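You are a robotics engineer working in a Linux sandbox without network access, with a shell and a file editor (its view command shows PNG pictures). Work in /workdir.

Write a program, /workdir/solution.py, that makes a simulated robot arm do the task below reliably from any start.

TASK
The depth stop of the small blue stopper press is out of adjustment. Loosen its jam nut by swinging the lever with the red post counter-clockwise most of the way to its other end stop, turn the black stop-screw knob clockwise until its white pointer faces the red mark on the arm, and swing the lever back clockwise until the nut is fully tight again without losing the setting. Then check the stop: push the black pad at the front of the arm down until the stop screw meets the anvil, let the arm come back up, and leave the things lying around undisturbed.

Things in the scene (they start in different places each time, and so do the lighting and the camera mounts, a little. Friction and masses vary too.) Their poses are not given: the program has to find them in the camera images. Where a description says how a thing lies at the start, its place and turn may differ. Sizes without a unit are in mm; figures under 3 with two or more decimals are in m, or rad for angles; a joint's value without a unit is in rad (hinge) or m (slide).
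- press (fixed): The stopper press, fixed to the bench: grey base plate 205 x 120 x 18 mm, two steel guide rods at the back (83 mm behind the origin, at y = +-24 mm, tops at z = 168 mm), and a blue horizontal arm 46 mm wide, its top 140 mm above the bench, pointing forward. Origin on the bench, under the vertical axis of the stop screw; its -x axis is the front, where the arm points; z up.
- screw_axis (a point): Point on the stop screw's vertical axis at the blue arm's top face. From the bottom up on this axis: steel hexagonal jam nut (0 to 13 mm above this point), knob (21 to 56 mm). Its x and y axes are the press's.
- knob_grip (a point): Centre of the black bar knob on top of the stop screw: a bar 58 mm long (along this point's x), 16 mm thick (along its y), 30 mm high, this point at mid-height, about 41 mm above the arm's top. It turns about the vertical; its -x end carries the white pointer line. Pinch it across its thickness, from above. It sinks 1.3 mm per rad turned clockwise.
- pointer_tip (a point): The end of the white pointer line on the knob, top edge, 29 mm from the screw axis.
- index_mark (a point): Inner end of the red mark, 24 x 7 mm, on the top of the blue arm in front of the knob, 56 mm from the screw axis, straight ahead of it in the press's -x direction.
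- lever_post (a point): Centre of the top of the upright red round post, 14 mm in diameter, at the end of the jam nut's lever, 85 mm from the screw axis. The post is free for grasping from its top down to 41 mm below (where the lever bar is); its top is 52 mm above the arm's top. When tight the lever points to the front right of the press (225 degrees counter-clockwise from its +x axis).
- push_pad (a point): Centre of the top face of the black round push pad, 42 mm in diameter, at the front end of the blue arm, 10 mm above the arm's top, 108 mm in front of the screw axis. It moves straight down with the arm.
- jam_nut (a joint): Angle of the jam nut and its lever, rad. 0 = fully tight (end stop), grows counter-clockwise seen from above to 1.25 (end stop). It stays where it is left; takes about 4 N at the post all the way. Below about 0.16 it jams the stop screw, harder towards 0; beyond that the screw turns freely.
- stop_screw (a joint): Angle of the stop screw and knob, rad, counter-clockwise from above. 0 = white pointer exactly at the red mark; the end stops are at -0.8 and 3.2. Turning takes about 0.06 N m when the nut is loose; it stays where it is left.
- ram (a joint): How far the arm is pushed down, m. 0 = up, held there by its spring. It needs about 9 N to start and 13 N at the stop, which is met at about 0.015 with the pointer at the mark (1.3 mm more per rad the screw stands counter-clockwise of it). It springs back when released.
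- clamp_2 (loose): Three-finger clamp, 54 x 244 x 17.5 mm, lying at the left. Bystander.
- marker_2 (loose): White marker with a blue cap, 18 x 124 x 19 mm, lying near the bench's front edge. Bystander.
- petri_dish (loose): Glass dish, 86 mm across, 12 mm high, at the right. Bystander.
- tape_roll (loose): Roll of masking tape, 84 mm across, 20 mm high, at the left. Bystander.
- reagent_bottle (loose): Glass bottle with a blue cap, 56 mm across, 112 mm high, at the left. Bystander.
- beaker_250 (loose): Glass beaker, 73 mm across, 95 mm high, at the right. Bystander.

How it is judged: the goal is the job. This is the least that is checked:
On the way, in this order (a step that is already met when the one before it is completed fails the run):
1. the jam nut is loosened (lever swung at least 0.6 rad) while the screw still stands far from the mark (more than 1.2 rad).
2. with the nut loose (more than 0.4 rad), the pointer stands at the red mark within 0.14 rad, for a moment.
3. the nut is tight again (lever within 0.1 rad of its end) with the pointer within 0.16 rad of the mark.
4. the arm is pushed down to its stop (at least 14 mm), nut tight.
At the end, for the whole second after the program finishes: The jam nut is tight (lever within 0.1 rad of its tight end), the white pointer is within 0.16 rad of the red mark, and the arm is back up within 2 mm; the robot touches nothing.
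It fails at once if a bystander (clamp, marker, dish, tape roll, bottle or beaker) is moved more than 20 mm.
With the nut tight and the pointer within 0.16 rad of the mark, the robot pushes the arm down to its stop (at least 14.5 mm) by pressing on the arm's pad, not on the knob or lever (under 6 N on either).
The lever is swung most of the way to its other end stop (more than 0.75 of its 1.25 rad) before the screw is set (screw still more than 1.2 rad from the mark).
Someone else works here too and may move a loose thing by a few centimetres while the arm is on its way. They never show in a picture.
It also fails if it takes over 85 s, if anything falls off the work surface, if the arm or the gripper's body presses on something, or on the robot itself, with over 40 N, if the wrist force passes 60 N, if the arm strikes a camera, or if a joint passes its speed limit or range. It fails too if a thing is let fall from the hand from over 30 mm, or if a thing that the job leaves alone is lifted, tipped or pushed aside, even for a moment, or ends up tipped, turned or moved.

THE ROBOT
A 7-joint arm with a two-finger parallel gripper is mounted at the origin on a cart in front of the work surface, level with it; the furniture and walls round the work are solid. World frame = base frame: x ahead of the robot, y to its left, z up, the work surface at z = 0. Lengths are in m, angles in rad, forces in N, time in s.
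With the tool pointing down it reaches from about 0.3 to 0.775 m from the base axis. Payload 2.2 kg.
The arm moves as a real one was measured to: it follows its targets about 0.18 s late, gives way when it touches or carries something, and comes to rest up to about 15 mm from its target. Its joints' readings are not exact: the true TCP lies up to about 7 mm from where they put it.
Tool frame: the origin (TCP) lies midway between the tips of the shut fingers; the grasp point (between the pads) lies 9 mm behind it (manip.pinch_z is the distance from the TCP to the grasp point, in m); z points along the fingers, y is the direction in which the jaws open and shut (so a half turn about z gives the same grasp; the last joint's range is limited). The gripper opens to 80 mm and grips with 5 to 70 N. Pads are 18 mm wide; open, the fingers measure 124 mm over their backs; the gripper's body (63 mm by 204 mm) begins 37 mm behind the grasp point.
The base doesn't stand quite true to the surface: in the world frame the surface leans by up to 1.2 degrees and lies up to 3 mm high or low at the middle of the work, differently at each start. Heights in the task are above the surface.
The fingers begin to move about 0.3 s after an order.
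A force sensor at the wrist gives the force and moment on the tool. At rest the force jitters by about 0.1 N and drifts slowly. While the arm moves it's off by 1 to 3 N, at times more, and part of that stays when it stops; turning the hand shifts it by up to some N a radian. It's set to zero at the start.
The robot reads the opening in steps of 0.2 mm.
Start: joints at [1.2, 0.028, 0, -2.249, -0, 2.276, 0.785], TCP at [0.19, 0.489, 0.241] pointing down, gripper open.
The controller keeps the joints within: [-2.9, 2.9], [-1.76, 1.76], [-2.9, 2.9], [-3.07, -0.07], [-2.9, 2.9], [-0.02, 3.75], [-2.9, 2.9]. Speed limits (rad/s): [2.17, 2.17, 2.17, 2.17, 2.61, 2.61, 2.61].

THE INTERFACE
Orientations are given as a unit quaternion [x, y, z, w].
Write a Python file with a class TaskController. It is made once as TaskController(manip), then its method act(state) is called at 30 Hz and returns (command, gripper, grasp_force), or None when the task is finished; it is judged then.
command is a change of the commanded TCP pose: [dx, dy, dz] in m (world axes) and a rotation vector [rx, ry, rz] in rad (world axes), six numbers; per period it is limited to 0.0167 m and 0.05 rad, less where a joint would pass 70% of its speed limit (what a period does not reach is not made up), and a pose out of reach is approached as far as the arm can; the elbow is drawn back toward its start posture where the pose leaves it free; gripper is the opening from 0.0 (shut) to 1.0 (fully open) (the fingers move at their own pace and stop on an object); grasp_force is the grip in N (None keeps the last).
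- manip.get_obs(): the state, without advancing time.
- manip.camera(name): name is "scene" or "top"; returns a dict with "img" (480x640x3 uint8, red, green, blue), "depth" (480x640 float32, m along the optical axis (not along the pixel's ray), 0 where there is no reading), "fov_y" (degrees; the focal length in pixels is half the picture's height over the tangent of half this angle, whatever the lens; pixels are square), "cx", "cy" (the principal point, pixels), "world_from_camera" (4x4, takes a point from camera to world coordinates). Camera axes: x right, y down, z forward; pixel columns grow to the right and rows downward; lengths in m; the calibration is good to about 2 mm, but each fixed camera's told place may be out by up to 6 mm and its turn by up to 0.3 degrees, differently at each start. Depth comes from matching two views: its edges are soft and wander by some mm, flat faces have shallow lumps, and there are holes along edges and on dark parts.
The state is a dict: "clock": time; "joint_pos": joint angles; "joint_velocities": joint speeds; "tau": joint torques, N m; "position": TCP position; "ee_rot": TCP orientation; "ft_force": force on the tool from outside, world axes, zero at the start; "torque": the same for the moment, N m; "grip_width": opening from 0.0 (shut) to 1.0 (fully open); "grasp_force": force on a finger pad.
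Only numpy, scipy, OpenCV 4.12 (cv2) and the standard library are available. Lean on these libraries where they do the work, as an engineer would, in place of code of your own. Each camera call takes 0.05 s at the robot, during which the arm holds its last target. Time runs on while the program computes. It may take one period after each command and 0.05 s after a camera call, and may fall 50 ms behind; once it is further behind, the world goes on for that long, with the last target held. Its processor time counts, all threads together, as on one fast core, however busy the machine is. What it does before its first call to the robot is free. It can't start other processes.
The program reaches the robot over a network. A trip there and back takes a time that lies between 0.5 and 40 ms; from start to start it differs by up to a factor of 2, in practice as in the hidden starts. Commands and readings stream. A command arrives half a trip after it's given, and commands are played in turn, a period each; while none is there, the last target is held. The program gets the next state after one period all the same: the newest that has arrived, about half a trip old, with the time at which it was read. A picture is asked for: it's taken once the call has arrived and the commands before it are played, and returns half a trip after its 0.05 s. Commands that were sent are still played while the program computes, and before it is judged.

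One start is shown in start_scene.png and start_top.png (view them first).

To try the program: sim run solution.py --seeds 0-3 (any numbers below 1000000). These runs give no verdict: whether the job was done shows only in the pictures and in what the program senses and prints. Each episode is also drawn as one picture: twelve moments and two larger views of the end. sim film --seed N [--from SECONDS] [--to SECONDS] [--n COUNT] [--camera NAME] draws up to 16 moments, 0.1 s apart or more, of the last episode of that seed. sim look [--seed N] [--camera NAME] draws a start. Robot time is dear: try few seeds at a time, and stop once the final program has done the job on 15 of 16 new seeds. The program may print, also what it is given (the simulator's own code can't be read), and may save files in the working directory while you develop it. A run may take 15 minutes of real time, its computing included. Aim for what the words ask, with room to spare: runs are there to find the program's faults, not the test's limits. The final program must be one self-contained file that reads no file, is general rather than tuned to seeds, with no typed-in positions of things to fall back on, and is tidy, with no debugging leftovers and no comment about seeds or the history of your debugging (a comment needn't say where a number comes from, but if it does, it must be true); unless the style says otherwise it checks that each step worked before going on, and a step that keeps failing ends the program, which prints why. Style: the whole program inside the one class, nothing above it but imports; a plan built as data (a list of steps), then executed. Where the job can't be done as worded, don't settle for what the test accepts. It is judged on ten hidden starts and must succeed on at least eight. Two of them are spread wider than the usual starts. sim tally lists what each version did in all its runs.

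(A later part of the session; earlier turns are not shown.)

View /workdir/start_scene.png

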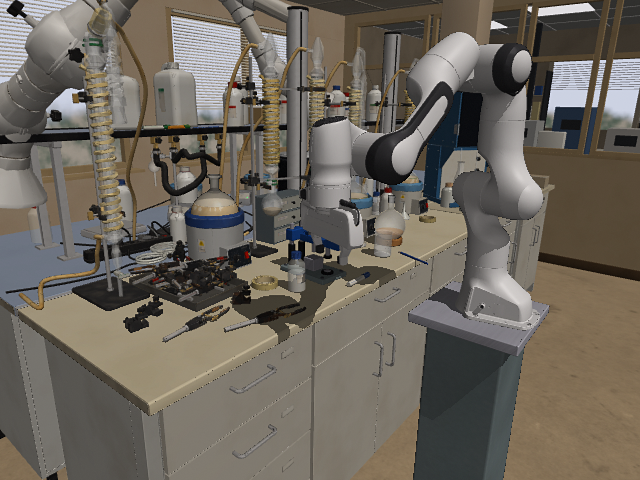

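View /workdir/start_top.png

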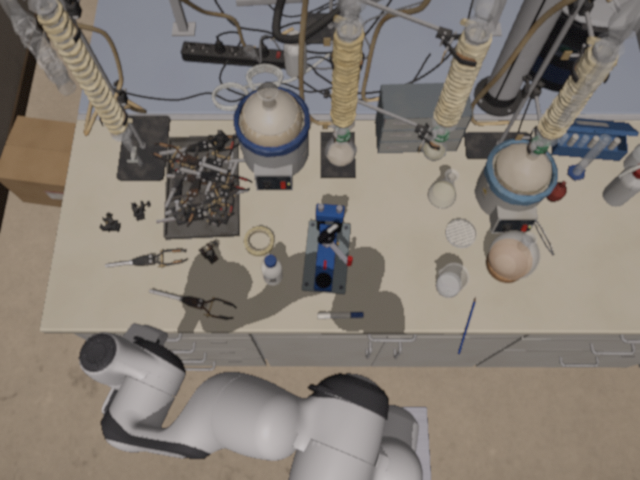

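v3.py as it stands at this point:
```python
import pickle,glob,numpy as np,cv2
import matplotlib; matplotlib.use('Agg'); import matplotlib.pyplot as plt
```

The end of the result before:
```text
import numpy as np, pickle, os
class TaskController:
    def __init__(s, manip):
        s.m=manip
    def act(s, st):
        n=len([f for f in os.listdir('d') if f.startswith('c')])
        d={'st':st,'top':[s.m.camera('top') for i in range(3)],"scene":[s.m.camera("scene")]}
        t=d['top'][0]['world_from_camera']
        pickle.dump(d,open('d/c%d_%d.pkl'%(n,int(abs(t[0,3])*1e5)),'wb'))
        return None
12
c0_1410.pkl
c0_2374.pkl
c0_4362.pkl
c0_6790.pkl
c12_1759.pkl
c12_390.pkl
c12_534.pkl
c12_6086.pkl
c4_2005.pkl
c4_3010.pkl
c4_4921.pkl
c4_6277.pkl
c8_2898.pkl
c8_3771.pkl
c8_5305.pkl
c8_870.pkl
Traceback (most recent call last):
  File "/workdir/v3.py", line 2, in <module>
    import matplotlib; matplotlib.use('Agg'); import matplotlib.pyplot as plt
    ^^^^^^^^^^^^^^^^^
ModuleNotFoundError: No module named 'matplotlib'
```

```bash
cd /workdir; cat > u.py <<'E'
import pickle,glob,numpy as np,cv2
def load(): return [pickle.load(open(f,'rb')) for f in sorted(glob.glob('d/c*.pkl'))]
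def cloud(c):
    T=c['world_from_camera'];fo=240/np.tan(np.radians(c['fov_y'])/2)
    uu,vv=np.meshgrid(np.arange(640),np.arange(480));D=c['depth']
    return np.dstack([(uu-c['cx'])/fo*D,(vv-c['cy'])/fo*D,D])@T[:3,:3].T+T[:3,3]
def proj(c,P):
    T=c['world_from_camera'];fo=240/np.tan(np.radians(c['fov_y'])/2)
    p=(P-T[:3,3])@T[:3,:3]; return p[...,:2]/p[...,2:]*fo+[c['cx'],c['cy']]
E
cat > v3.py <<'E'
from u import *
L=load();t=[]
for d in L:
    c=d['top'][0]; img=np.mean([k['img'] for k in d['top']],0).astype('u1')
    X,Y=np.meshgrid(np.arange(.85,.33,-.00125),np.arange(.36,-.24,-.00125),indexing='ij')
    uv=proj(c,np.dstack([X,Y,X*0+.14])).astype('f4')
    t.append(cv2.remap(img[...,::-1],uv[...,0],uv[...,1],cv2.INTER_CUBIC))
cv2.imwrite('o.png',np.vstack([np.hstack(t[i:i+4]) for i in range(0,16,4)]))
# side + plan
A=np.zeros((700,700,3),'u1');B=A.copy();C=A.copy()
for d in L[:8]:
  for k in('top','scene'):
    c=d[k][0];P=cloud(c);ok=(c['depth']>0)&(P[...,0]>.4)&(P[...,0]<1.09)&(P[...,2]>.0)&(P[...,2]<.69)
    for M,m in((A,abs(P[...,1]-.05)<.08),(C,abs(P[...,1]+.17)<.08)):
        m=ok&m;p=P[m];M[699-(p[:,2]*1000).astype(int),((p[:,0]-.4)*1000).astype(int)]=c['img'][m][:,::-1]
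    m=ok&(abs(P[...,1])<.349)&(P[...,2]>.21)&(P[...,2]<.5);p=P[m];B[699-((p[:,0]-.4)*1000).astype(int),(350-p[:,1]*1000).astype(int)]=(255,255,0) if k=='top' else (0,100,255)
for M in(A,B,C):
    for i in range(0,700,100): M[i]=80;M[:,i]=80
cv2.imwrite('o2.png',np.hstack([A,C,B]))
E
python3 v3.py
```

View /workdir/o.png

View /workdir/o2.png

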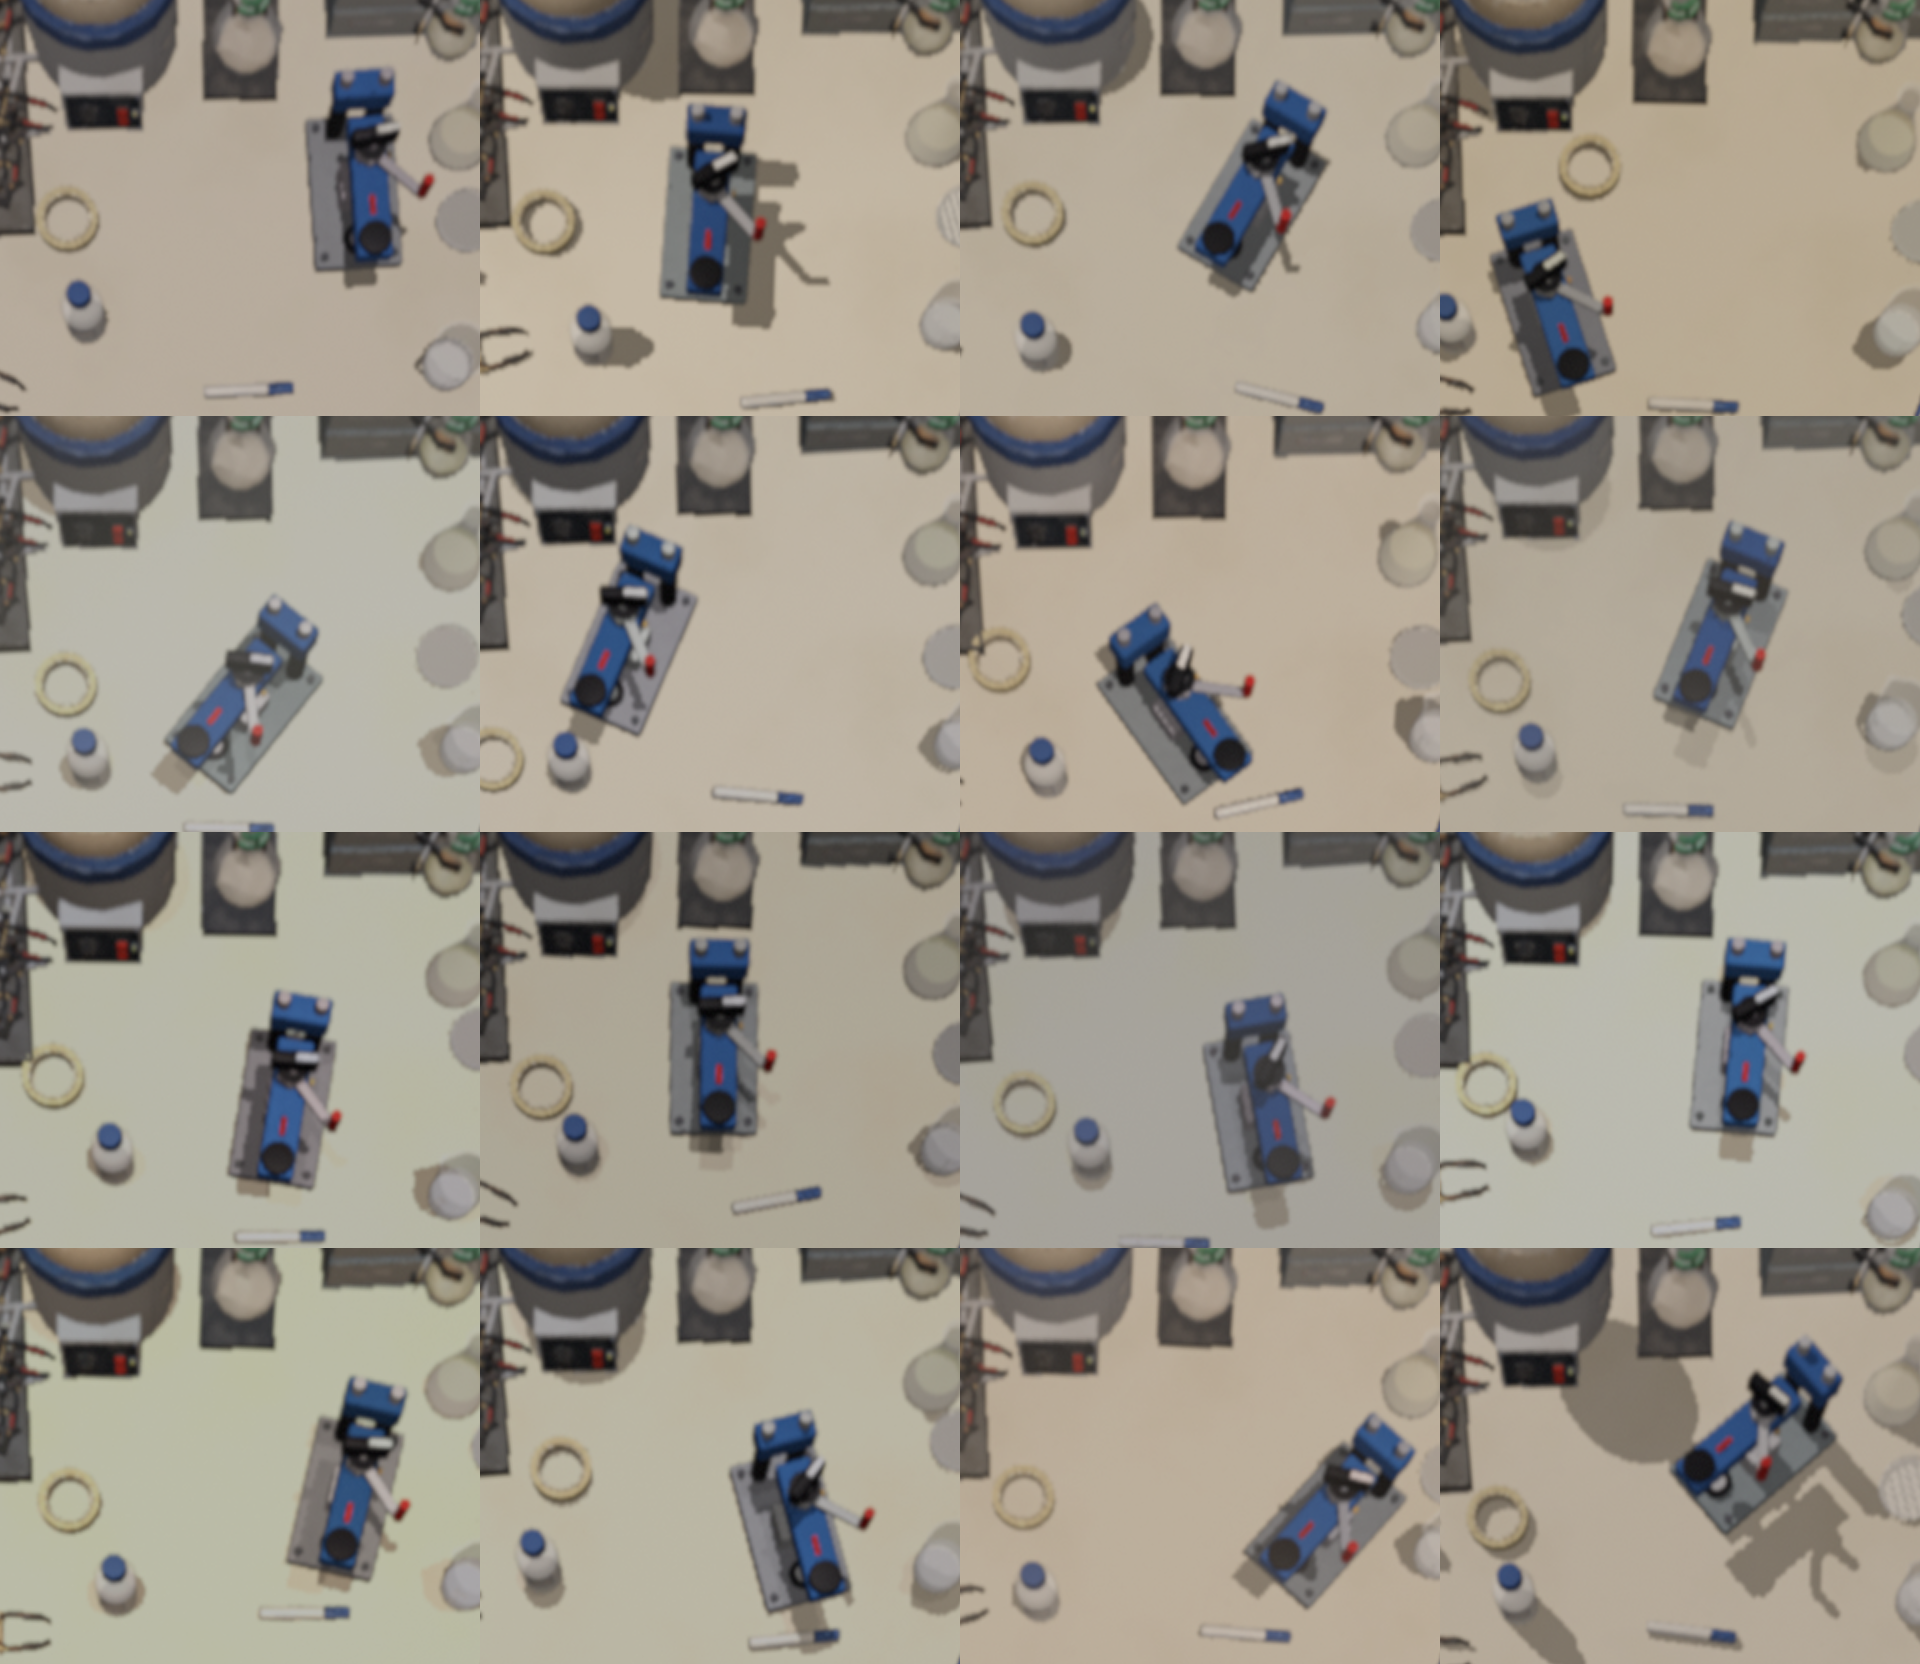

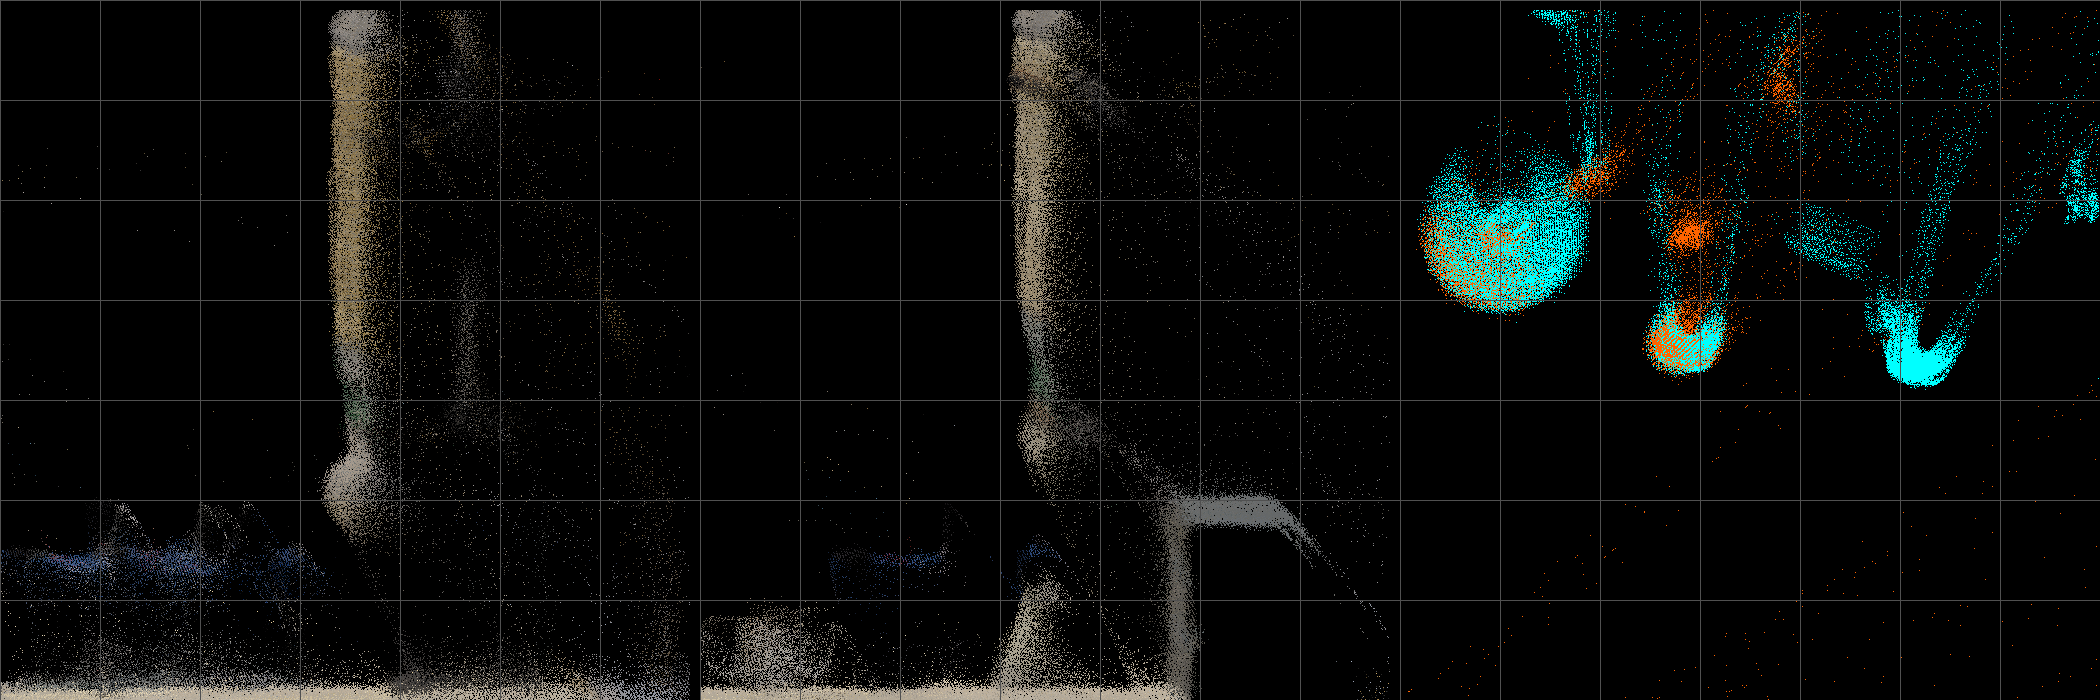

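```bash
cd /workdir; cat > ex1.py <<'E'
import numpy as np, pickle
from scipy.spatial.transform import Rotation as R
class TaskController:
    def __init__(s, manip):
        s.m=manip; s.g=None; s.log=[]; s.pics=[]; s.grip=1.
    def act(s, st):
        s.st=st
        if s.g is None:
            s.p=st['position'].copy(); s.r=R.from_quat(st['ee_rot']); s.g=s.run()
        try: c=next(s.g)
        except StopIteration:
            pickle.dump((s.log,s.pics),open('d/ex1.pkl','wb')); return None
        s.log.append((st,s.p.copy(),s.r.as_quat()))
        return c,s.grip,20
    def go(s,p,dyaw,T,w=.8):
        p0=s.p.copy();n=int(T*30);a0=0
        for i in range(1,n+1):
            u=i/n;a=u*u*(3-2*u); d=(np.array(p)-p0)*(a-a0); rv=np.array([0,0,dyaw*(a-a0)]);a0=a
            s.p=s.p+d;s.r=R.from_rotvec(rv)*s.r
            yield np.r_[d,rv]
        for i in range(int(w*30)): yield np.zeros(6)
    def pic(s): s.pics.append((s.st,s.m.camera('scene'),s.m.camera('top')))
    def run(s):
        yield from s.go([.3,.45,.33],0,1.); s.pic()
        for k in range(3):
            yield from s.go([.3,.45,.33],1.1,1.2,.5); s.pic()
        yield from s.go([.55,0,.3],-3.3,3.); s.pic()
        yield from s.go([.55,0,.3],-1.2,1.5); s.pic()
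        yield from s.go([.56,0,.3],0,.5)
        yield from s.go([.56,0.01,.3],0,.5)
        yield from s.go([.56,0.01,.29],0,.5)
        yield from s.go([.53,0.01,.29],0,2)
        s.grip=0
        yield from s.go([.53,-0.02,.29],0,2); s.pic()
E
sim run ex1.py --seeds 3; cat > v4.py <<'E'
from u import *
from scipy.spatial.transform import Rotation as R
np.set_printoptions(precision=3,suppress=True,linewidth=200)
log,pics=pickle.load(open('d/ex1.pkl','rb'))
for st,p,q in log[::8]: print('%.2f'%st['clock'],p,((st['position']-p)*1000).round(1),(R.from_quat(st['ee_rot'])*R.from_quat(q).inv()).as_rotvec(),st['ft_force'].round(1),st['torque'].round(2),st['joint_pos'].round(2),'%.2f'%st['grip_width'])
A=np.zeros((3,800,600,3),'u1')
for st,sc,tp in pics[:4]:
    P=(cloud(sc)-st['position'])@R.from_quat(st['ee_rot']).as_matrix()
    m=(sc['depth']>0)&(abs(P[...,0])<.149)&(abs(P[...,1])<.149)&(P[...,2]<.02)&(P[...,2]>-.37);p=P[m]*2000;c=sc['img'][m][:,::-1]
    for k in(0,1): A[k,(p[:,2]+750).astype(int),(p[:,k]+300).astype(int)]=c
    n=p[:,2]>-400;A[2,(p[n,0]+300).astype(int),(p[n,1]+300).astype(int)]=c[n]
A=np.array([cv2.dilate(a,np.ones((2,2))) for a in A])
A[:,50::100]=(0,90,0);A[:,:,::100]=(0,90,0)
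cv2.imwrite('o.png',np.vstack([np.hstack(A),np.hstack([cv2.resize(p[1]['img'][20:260,160:400,::-1],(450,450)) for p in pics[:4]])]))
E
python3 v4.py
```

View /workdir/o.png

```text
seed 3: ran (24.75 s)
  peaks (forces smoothed over 0.04 s; joint_speed as a share of its limit): {'wrist_N': 1.13, 'joint_speed': 0.5}
seed 3 drawn, picture: /workdir/pics/film_17_3.png
1 run
0.00 [0.191 0.49  0.242] [-0.4  0.1 -0.3] [0. 0. 0.] [0. 0. 0.] [-0. -0. -0.] [ 1.2   0.03  0.   -2.25  0.    2.28  0.79] 1.00
0.26 [0.214 0.481 0.261] [-22.1   8.  -18.9] [ 0.    -0.    -0.003] [-0.9  0.4 -0.3] [0.02 0.07 0.01] [ 1.2   0.03 -0.   -2.25  0.    2.28  0.79] 1.00
0.53 [0.256 0.466 0.295] [-37.8  15.6 -37. ] [ 0.002 -0.001 -0.025] [-0.6 -0.3 -0.7] [0.02 0.05 0.  ] [ 1.17  0.01 -0.03 -2.22 -0.    2.24  0.76] 1.00
0.79 [0.292 0.453 0.323] [-28.9  11.9 -28.8] [ 0.006 -0.002 -0.033] [-0.5  0.1 -1.2] [-0.03 -0.02  0.  ] [ 1.12 -0.02 -0.07 -2.16 -0.    2.15  0.67] 1.00
1.06 [0.3  0.45 0.33] [-5.2  2.2 -7.9] [ 0.009 -0.002 -0.033] [ 0.9 -0.1 -0.6] [-0.05 -0.08 -0.  ] [ 1.09 -0.03 -0.09 -2.1  -0.    2.08  0.61] 1.00
1.32 [0.3  0.45 0.33] [-0.4  0.4 -3.2] [ 0.008 -0.002 -0.03 ] [-0.4 -0.2 -0.5] [-0.03 -0.    0.  ] [ 1.08 -0.03 -0.09 -2.09 -0.    2.07  0.6 ] 1.00
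1.59 [0.3  0.45 0.33] [-0.7  0.4 -3.2] [ 0.007 -0.002 -0.029] [-0.3 -0.4 -0.2] [-0.02  0.    0.  ] [ 1.08 -0.03 -0.09 -2.09 -0.    2.06  0.6 ] 1.00
1.99 [0.3  0.45 0.33] [-1.   0.6 -3.2] [ 0.007 -0.002 -0.05 ] [-0.3 -0.3 -0.5] [-0.02 -0.   -0.01] [ 1.07 -0.03 -0.09 -2.09 -0.    2.06  0.6 ] 1.00
2.26 [0.3  0.45 0.33] [-1.2  0.7 -3.2] [ 0.007 -0.001 -0.219] [ 0.4  0.  -0.7] [-0.03  0.   -0.02] [ 1.07 -0.03 -0.08 -2.09  0.    2.06  0.54] 1.00
2.52 [0.3  0.45 0.33] [-1.5  0.9 -3.2] [ 0.007 -0.001 -0.335] [-0.8 -0.3 -0.1] [-0.03 -0.01 -0.01] [ 1.06 -0.03 -0.08 -2.09  0.    2.06  0.31] 1.00
2.79 [0.3  0.45 0.33] [-1.4  0.9 -3.2] [ 0.007 -0.002 -0.328] [-0.4 -0.6 -0.3] [-0.04 -0.    0.  ] [ 1.06 -0.03 -0.08 -2.09  0.    2.06 -0.03] 1.00
3.06 [0.3  0.45 0.33] [-1.2  0.8 -3.2] [ 0.007 -0.003 -0.19 ] [-1.5 -0.2 -0.6] [-0.04 -0.    0.02] [ 1.06 -0.03 -0.07 -2.09 -0.    2.06 -0.34] 1.00
3.33 [0.3  0.45 0.33] [-0.9  0.5 -3.2] [ 0.007 -0.004 -0.052] [-1.5 -0.2 -0.4] [-0.05 -0.    0.03] [ 1.06 -0.03 -0.07 -2.09  0.    2.06 -0.48] 1.00
3.59 [0.3  0.45 0.33] [-0.8  0.5 -3.2] [ 0.007 -0.004 -0.031] [-1.3 -0.  -0.4] [-0.05 -0.    0.01] [ 1.05 -0.03 -0.07 -2.09 -0.    2.06 -0.5 ] 1.00
3.99 [0.3  0.45 0.33] [-0.9  0.6 -3.2] [ 0.007 -0.004 -0.153] [-1.   0.  -0.5] [-0.05 -0.01 -0.02] [ 1.05 -0.03 -0.06 -2.09 -0.    2.06 -0.52] 1.00
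4.26 [0.3  0.45 0.33] [-1.3  0.8 -3.2] [ 0.008 -0.003 -0.305] [-1.  -0.1 -0.5] [-0.05 -0.02 -0.01] [ 1.04 -0.03 -0.06 -2.09 -0.    2.06 -0.68] 1.00
4.53 [0.3  0.45 0.33] [-1.4  0.9 -3.2] [ 0.008 -0.003 -0.346] [-1.8 -0.  -0.2] [-0.06 -0.02  0.  ] [ 1.04 -0.03 -0.06 -2.09 -0.    2.06 -1.  ] 1.00
4.79 [0.3  0.45 0.33] [-1.3  0.8 -3.2] [ 0.009 -0.004 -0.257] [-1.7 -0.7 -0.5] [-0.05 -0.03  0.01] [ 1.04 -0.03 -0.06 -2.09 -0.    2.06 -1.33] 1.00
5.06 [0.3  0.45 0.33] [-0.9  0.6 -3.2] [ 0.008 -0.004 -0.08 ] [-1.6 -0.9 -0.3] [-0.06 -0.04  0.03] [ 1.04 -0.03 -0.06 -2.09  0.    2.06 -1.55] 1.00
5.33 [0.3  0.45 0.33] [-0.8  0.4 -3.2] [ 0.008 -0.005 -0.035] [-1.9 -0.7 -0.5] [-0.05 -0.04  0.01] [ 1.04 -0.03 -0.05 -2.09 -0.    2.06 -1.6 ] 1.00
5.73 [0.3  0.45 0.33] [-0.9  0.4 -3.2] [ 0.008 -0.004 -0.086] [-1.9 -0.9 -0.2] [-0.06 -0.03 -0.  ] [ 1.03 -0.03 -0.05 -2.09 -0.    2.06 -1.6 ] 1.00
6.00 [0.3  0.45 0.33] [-1.2  0.6 -3.2] [ 0.009 -0.004 -0.258] [-2.7 -0.8 -0.7] [-0.05 -0.04 -0.02] [ 1.03 -0.03 -0.05 -2.09 -0.    2.06 -1.7 ] 1.00
6.27 [0.3  0.45 0.33] [-1.4  0.7 -3.2] [ 0.009 -0.003 -0.345] [-2.3 -0.5 -0.6] [-0.05 -0.04 -0.01] [ 1.03 -0.03 -0.05 -2.09 -0.    2.06 -1.97] 1.00
6.53 [0.3  0.45 0.33] [-1.5  0.5 -3.3] [ 0.008 -0.002 -0.306] [-2.6 -1.5  0. ] [-0.04 -0.04  0.  ] [ 1.03 -0.03 -0.05 -2.09  0.    2.06 -2.31] 1.00
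6.80 [0.3  0.45 0.33] [-1.6  0.3 -3.4] [ 0.007 -0.002 -0.137] [-1.8 -2.1 -0.8] [-0.03 -0.05  0.01] [ 1.03 -0.03 -0.05 -2.09  0.    2.06 -2.59] 1.00
7.07 [0.3  0.45 0.33] [-1.3  0.1 -3.4] [ 0.007 -0.002 -0.042] [-1.6 -2.5 -0. ] [-0.04 -0.06 -0.  ] [ 1.03 -0.03 -0.05 -2.09  0.    2.06 -2.69] 1.00
7.47 [0.3   0.449 0.33 ] [-1.7  0.7 -3.4] [ 0.007 -0.002 -0.024] [-1.6 -2.2 -0.5] [-0.03 -0.06 -0.  ] [ 1.03 -0.03 -0.05 -2.09 -0.    2.06 -2.7 ] 1.00
7.73 [0.309 0.435 0.329] [-8.  14.  -2.5] [ 0.006 -0.002  0.08 ] [-1.9 -2.1 -0.2] [-0.   -0.02 -0.  ] [ 1.03 -0.03 -0.05 -2.09 -0.    2.06 -2.7 ] 1.00
8.00 [0.326 0.403 0.327] [-10.6  33.5  -0.7] [0.003 0.    0.209] [-2.4 -1.6 -0.3] [ 0.03 -0.03  0.01] [ 1.   -0.03 -0.05 -2.09 -0.    2.06 -2.63] 1.00
8.27 [0.351 0.359 0.324] [-12.6  46.2   0.4] [-0.001  0.008  0.295] [-2.7 -0.8  0.6] [ 0.01 -0.05  0.02] [ 0.95 -0.06 -0.07 -2.12  0.    2.06 -2.47] 1.00
8.53 [0.38  0.306 0.32 ] [-16.4  51.7   2.3] [0.    0.019 0.353] [-2.1 -1.7 -0.4] [-0.01 -0.06  0.02] [ 0.88 -0.1  -0.1  -2.18  0.    2.06 -2.23] 1.00
8.80 [0.413 0.247 0.316] [-18.8  53.7   3.3] [0.003 0.023 0.394] [-2.8 -0.5 -0.4] [-0.03 -0.06  0.01] [ 0.79 -0.14 -0.14 -2.23 -0.01  2.06 -1.97] 1.00
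9.07 [0.446 0.188 0.313] [-19.7  53.    3.3] [0.007 0.021 0.434] [-1.2  0.5 -0.5] [-0.05 -0.05  0.02] [ 0.68 -0.16 -0.17 -2.25 -0.02  2.08 -1.7 ] 1.00
9.33 [0.478 0.13  0.309] [-21.5  48.8   5.1] [0.012 0.014 0.455] [-2.2 -1.2 -0.5] [-0.07 -0.05  0.02] [ 0.57 -0.16 -0.2  -2.26 -0.02  2.09 -1.44] 1.00
9.60 [0.506 0.079 0.305] [-26.9  41.    5.5] [0.016 0.004 0.435] [-1.3 -0.3  0.6] [-0.08 -0.01  0.02] [ 0.47 -0.15 -0.22 -2.26 -0.02  2.11 -1.17] 1.00
9.87 [0.529 0.038 0.303] [-27.3  31.9   3.2] [ 0.009 -0.     0.377] [-0.7  0.3 -0.1] [-0.08 -0.01  0.  ] [ 0.38 -0.11 -0.24 -2.23 -0.02  2.12 -0.92] 1.00
10.13 [0.544 0.01  0.301] [-21.   20.    2.3] [-0.004 -0.     0.293] [-0.9 -0.  -0.2] [-0.07 -0.01 -0.  ] [ 0.32 -0.05 -0.25 -2.17 -0.02  2.12 -0.71] 1.00
10.40 [0.55 0.   0.3 ] [-11.6   4.8   0.8] [-0.014 -0.001  0.181] [-0.2  0.4 -0.8] [-0.06 -0.01 -0.01] [ 0.27 -0.01 -0.26 -2.13 -0.02  2.12 -0.57] 1.00
10.67 [0.55 0.   0.3 ] [-5.5 -3.6 -0.3] [-0.017 -0.002  0.117] [-0.  -0.5 -0.8] [-0.05  0.   -0.01] [ 0.25  0.01 -0.25 -2.11 -0.02  2.12 -0.53] 1.00
10.93 [0.55 0.   0.3 ] [-4.8 -2.2 -0. ] [-0.017 -0.003  0.11 ] [-0.2 -0.  -0.1] [-0.01  0.02  0.  ] [ 0.23  0.01 -0.23 -2.11 -0.02  2.12 -0.52] 1.00
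11.20 [0.55 0.   0.3 ] [-4.8 -2.2  0. ] [-0.017 -0.003  0.109] [-0.1  0.1 -0.3] [-0.02  0.02 -0.  ] [ 0.21  0.01 -0.21 -2.11 -0.02  2.12 -0.52] 1.00
11.60 [0.55 0.   0.3 ] [-4.8 -2.4 -0. ] [-0.017 -0.002  0.199] [-0.3 -0.1 -0.5] [-0.01  0.02  0.02] [ 0.19  0.01 -0.19 -2.11 -0.02  2.12 -0.5 ] 1.00
11.87 [0.55 0.   0.3 ] [-4.8 -2.6 -0. ] [-0.017 -0.001  0.322] [ 0.8  0.1 -1. ] [-0.01  0.    0.01] [ 0.18  0.01 -0.18 -2.11 -0.02  2.12 -0.38] 1.00
12.13 [0.55 0.   0.3 ] [-4.8 -2.8 -0. ] [-0.016 -0.     0.386] [ 0.7 -0.1 -0.2] [-0.01  0.01  0.01] [ 0.16  0.01 -0.17 -2.11 -0.02  2.12 -0.13] 1.00
12.40 [0.55 0.   0.3 ] [-4.8 -2.8 -0. ] [-0.016 -0.     0.378] [ 0.4 -0.7  0.1] [-0.01 -0.   -0.01] [ 0.15  0.01 -0.15 -2.11 -0.02  2.12  0.17] 1.00
12.67 [0.55 0.   0.3 ] [-4.8 -2.6 -0. ] [-0.015 -0.001  0.296] [ 0.2 -0.9 -0.2] [-0.    0.01 -0.02] [ 0.14  0.01 -0.14 -2.11 -0.02  2.12  0.46] 1.00
12.93 [ 0.55 -0.    0.3 ] [-4.8 -2.3 -0. ] [-0.015 -0.002  0.157] [ 0.7 -0.9 -0.8] [ 0.    0.   -0.02] [ 0.13  0.01 -0.13 -2.11 -0.02  2.12  0.64] 1.00
13.20 [ 0.55 -0.    0.3 ] [-4.8 -2.1 -0. ] [-0.015 -0.002  0.114] [ 0.2 -1.3 -0.4] [ 0.01 -0.   -0.01] [ 0.12  0.01 -0.12 -2.11 -0.02  2.12  0.68] 1.00
13.47 [ 0.55 -0.    0.3 ] [-4.8 -2.1 -0.1] [-0.015 -0.002  0.109] [ 0.3 -1.3 -0.6] [ 0.   -0.01 -0.02] [ 0.11  0.01 -0.11 -2.11 -0.02  2.12  0.68] 1.00
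13.87 [ 0.551 -0.     0.3  ] [-5.9 -2.1 -0.1] [-0.014 -0.002  0.108] [ 0.2 -1.2 -0.7] [ 0.   -0.01 -0.01] [ 0.1   0.01 -0.1  -2.11 -0.02  2.12  0.69] 1.00
14.13 [ 0.558 -0.     0.3  ] [-11.6  -2.1   0.3] [-0.015 -0.003  0.108] [-0.4 -1.1 -0.6] [ 0.01  0.02 -0.01] [ 0.1   0.01 -0.1  -2.1  -0.02  2.12  0.69] 1.00
14.40 [0.56 0.   0.3 ] [-7.  -2.3  0.2] [-0.016 -0.006  0.108] [ 0.4 -1.8 -0.5] [-0.   -0.02 -0.01] [ 0.09  0.03 -0.09 -2.08 -0.02  2.12  0.69] 1.00
14.67 [0.56 0.   0.3 ] [-4.4 -2.3 -0.7] [-0.017 -0.006  0.108] [-0.2 -1.1 -0.7] [ 0.    0.   -0.01] [ 0.08  0.04 -0.08 -2.08 -0.02  2.12  0.69] 1.00
14.93 [0.56 0.   0.3 ] [-4.1 -2.3 -0.5] [-0.017 -0.007  0.108] [-0.3 -1.3 -0.5] [ 0.    0.01 -0.01] [ 0.08  0.04 -0.08 -2.08 -0.02  2.12  0.69] 1.00
15.20 [0.56  0.002 0.3  ] [-4.1 -4.  -0.5] [-0.016 -0.007  0.108] [-0.2 -1.5 -0.6] [ 0.01  0.01 -0.01] [ 0.07  0.04 -0.07 -2.08 -0.02  2.12  0.69] 1.00
15.47 [0.56  0.009 0.3  ] [-4.1 -8.5 -0.5] [-0.016 -0.007  0.108] [ 0.4 -1.6 -0.8] [-0.01  0.   -0.01] [ 0.07  0.04 -0.06 -2.08 -0.02  2.12  0.69] 1.00
15.73 [0.56 0.01 0.3 ] [-4.2 -2.9 -0.5] [-0.016 -0.007  0.109] [ 1.  -1.5 -0.4] [ 0.02 -0.01 -0.  ] [ 0.07  0.04 -0.05 -2.08 -0.02  2.12  0.7 ] 1.00
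16.00 [0.56 0.01 0.3 ] [-4.2 -2.1 -0.5] [-0.015 -0.007  0.108] [ 0.8 -1.8 -0.2] [-0.   -0.01 -0.01] [ 0.07  0.04 -0.05 -2.08 -0.02  2.12  0.7 ] 1.00
16.27 [0.56 0.01 0.3 ] [-4.1 -2.3 -0.5] [-0.015 -0.007  0.108] [ 0.5 -1.7 -0.2] [-0.   -0.   -0.01] [ 0.06  0.04 -0.05 -2.08 -0.02  2.12  0.7 ] 1.00
16.53 [0.56  0.01  0.297] [-4.2 -2.2  2.1] [-0.015 -0.007  0.108] [ 0.4 -1.7 -0.3] [-0.   -0.   -0.01] [ 0.06  0.04 -0.04 -2.08 -0.02  2.12  0.7 ] 1.00
16.80 [0.56 0.01 0.29] [-4.3 -2.3  6.7] [-0.015 -0.003  0.108] [ 0.3 -1.4 -0.8] [-0.   -0.   -0.02] [ 0.06  0.04 -0.04 -2.08 -0.02  2.12  0.7 ] 1.00
17.07 [0.56 0.01 0.29] [-4.7 -2.3  1.5] [-0.015  0.007  0.108] [ 0.4 -1.1 -0.4] [ 0.01 -0.02 -0.01] [ 0.06  0.05 -0.04 -2.08 -0.02  2.12  0.7 ] 1.00
17.33 [0.56 0.01 0.29] [-4.7 -2.3  0.8] [-0.015  0.009  0.108] [ 0.7 -1.2 -0.2] [ 0.   -0.03 -0.01] [ 0.05  0.05 -0.04 -2.08 -0.02  2.12  0.7 ] 1.00
17.60 [0.56 0.01 0.29] [-4.7 -2.3  0.8] [-0.015  0.009  0.108] [ 0.7 -1.  -0.1] [ 0.01 -0.03 -0.01] [ 0.05  0.05 -0.03 -2.08 -0.02  2.12  0.7 ] 1.00
17.87 [0.559 0.01  0.29 ] [-3.9 -2.3  0.8] [-0.015  0.009  0.108] [ 0.6 -1.1 -0.2] [ 0.   -0.04 -0.01] [ 0.05  0.05 -0.03 -2.08 -0.02  2.12  0.7 ] 1.00
18.13 [0.556 0.01  0.29 ] [-0.6 -2.2  0.8] [-0.015  0.009  0.108] [ 0.7 -1.2 -0.1] [ 0.   -0.04 -0.01] [ 0.05  0.05 -0.03 -2.08 -0.02  2.12  0.7 ] 1.00
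18.40 [0.551 0.01  0.29 ] [ 4.4 -2.2  0.8] [-0.015  0.009  0.108] [ 0.7 -1.3 -0. ] [ 0.01 -0.03 -0.01] [ 0.05  0.05 -0.03 -2.08 -0.02  2.12  0.7 ] 1.00
18.67 [0.545 0.01  0.29 ] [10.2 -2.1  0.7] [-0.015  0.009  0.107] [ 0.7 -1.  -0. ] [ 0.01 -0.04 -0.01] [ 0.05  0.05 -0.03 -2.08 -0.02  2.12  0.7 ] 1.00
18.93 [0.539 0.01  0.29 ] [13.3 -2.1 -1.4] [-0.014  0.014  0.107] [ 0.5 -1.6 -0.3] [-0.   -0.05 -0.01] [ 0.05  0.05 -0.03 -2.08 -0.02  2.12  0.7 ] 1.00
19.20 [0.534 0.01  0.29 ] [12.8 -2.  -1.2] [-0.014  0.017  0.107] [ 0.5 -1.6 -0.7] [ 0.   -0.03 -0.01] [ 0.05  0.04 -0.03 -2.1  -0.02  2.12  0.7 ] 1.00
19.47 [0.531 0.01  0.29 ] [10.8 -2.  -0.7] [-0.013  0.017  0.107] [ 0.4 -1.4 -0.5] [-0.01 -0.03 -0.02] [ 0.04  0.02 -0.03 -2.12 -0.02  2.12  0.71] 1.00
19.73 [0.53 0.01 0.29] [ 8.3 -1.9 -0.7] [-0.013  0.017  0.107] [ 0.5 -1.4 -0.2] [-0.   -0.03 -0.01] [ 0.04  0.01 -0.02 -2.13 -0.02  2.13  0.71] 1.00
20.00 [0.53 0.01 0.29] [ 7.4 -1.9 -0.8] [-0.013  0.017  0.107] [ 0.5 -0.8  0.1] [ 0.   -0.04 -0.01] [ 0.04  0.01 -0.02 -2.13 -0.02  2.13  0.71] 1.00
20.27 [0.53 0.01 0.29] [ 7.3 -2.  -0.9] [-0.013  0.017  0.107] [ 0.3 -1.2 -0.3] [-0.   -0.04 -0.01] [ 0.04  0.01 -0.02 -2.13 -0.02  2.13  0.71] 1.00
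20.53 [0.53 0.01 0.29] [ 7.3 -1.9 -0.9] [-0.013  0.017  0.107] [ 0.4 -1.  -0.2] [-0.   -0.04 -0.01] [ 0.04  0.01 -0.02 -2.13 -0.02  2.13  0.71] 1.00
20.80 [0.53  0.008 0.29 ] [ 7.3 -0.  -0.9] [-0.013  0.017  0.107] [ 0.3 -1.  -0.3] [ 0.01 -0.03 -0.  ] [ 0.04  0.01 -0.02 -2.13 -0.02  2.13  0.71] 1.00
21.07 [0.53  0.004 0.29 ] [ 7.3  2.2 -0.9] [-0.013  0.017  0.103] [ 0.3 -1.3 -0.7] [ 0.   -0.04 -0.  ] [ 0.04  0.01 -0.02 -2.13 -0.02  2.13  0.71] 0.74
21.33 [ 0.53  -0.002  0.29 ] [ 7.3  3.9 -0.9] [-0.013  0.017  0.096] [ 0.3 -1.2 -0.6] [ 0.   -0.04 -0.  ] [ 0.03  0.01 -0.02 -2.13 -0.02  2.13  0.71] 0.41
21.60 [ 0.53  -0.008  0.29 ] [ 7.3  5.1 -0.9] [-0.013  0.017  0.087] [-0.1 -1.3 -0.2] [ 0.   -0.04 -0.01] [ 0.02  0.01 -0.02 -2.13 -0.02  2.13  0.71] 0.08
21.87 [ 0.53  -0.014  0.29 ] [ 7.3  5.6 -0.9] [-0.013  0.017  0.078] [ 0.6 -1.3 -0.3] [ 0.   -0.04 -0.01] [ 0.01  0.01 -0.02 -2.13 -0.02  2.13  0.71] 0.01
22.13 [ 0.53  -0.018  0.29 ] [ 7.2  5.3 -0.9] [-0.013  0.017  0.07 ] [ 0.3 -1.7 -0.6] [-0.   -0.03 -0.01] [ 0.    0.01 -0.02 -2.13 -0.02  2.13  0.7 ] 0.01
22.40 [ 0.53 -0.02  0.29] [ 7.1  3.8 -0.9] [-0.012  0.017  0.068] [-0.1 -1.1 -0.4] [-0.   -0.04 -0.01] [-0.    0.01 -0.02 -2.13 -0.02  2.13  0.7 ] 0.01
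22.67 [ 0.53 -0.02  0.29] [ 7.1  2.1 -0.9] [-0.012  0.017  0.068] [ 0.3 -1.4 -0.2] [-0.   -0.04 -0.01] [-0.01  0.01 -0.02 -2.13 -0.02  2.13  0.7 ] 0.01
22.93 [ 0.53 -0.02  0.29] [ 7.1  1.9 -0.9] [-0.012  0.017  0.068] [ 0.4 -1.4 -0.4] [-0.   -0.04 -0.01] [-0.01  0.01 -0.02 -2.13 -0.02  2.13  0.7 ] 0.01
23.20 [ 0.53 -0.02  0.29] [ 7.1  1.7 -0.9] [-0.012  0.017  0.068] [ 0.5 -1.2 -0.4] [ 0.01 -0.04 -0.  ] [-0.01  0.01 -0.02 -2.13 -0.02  2.13  0.7 ] 0.01
```

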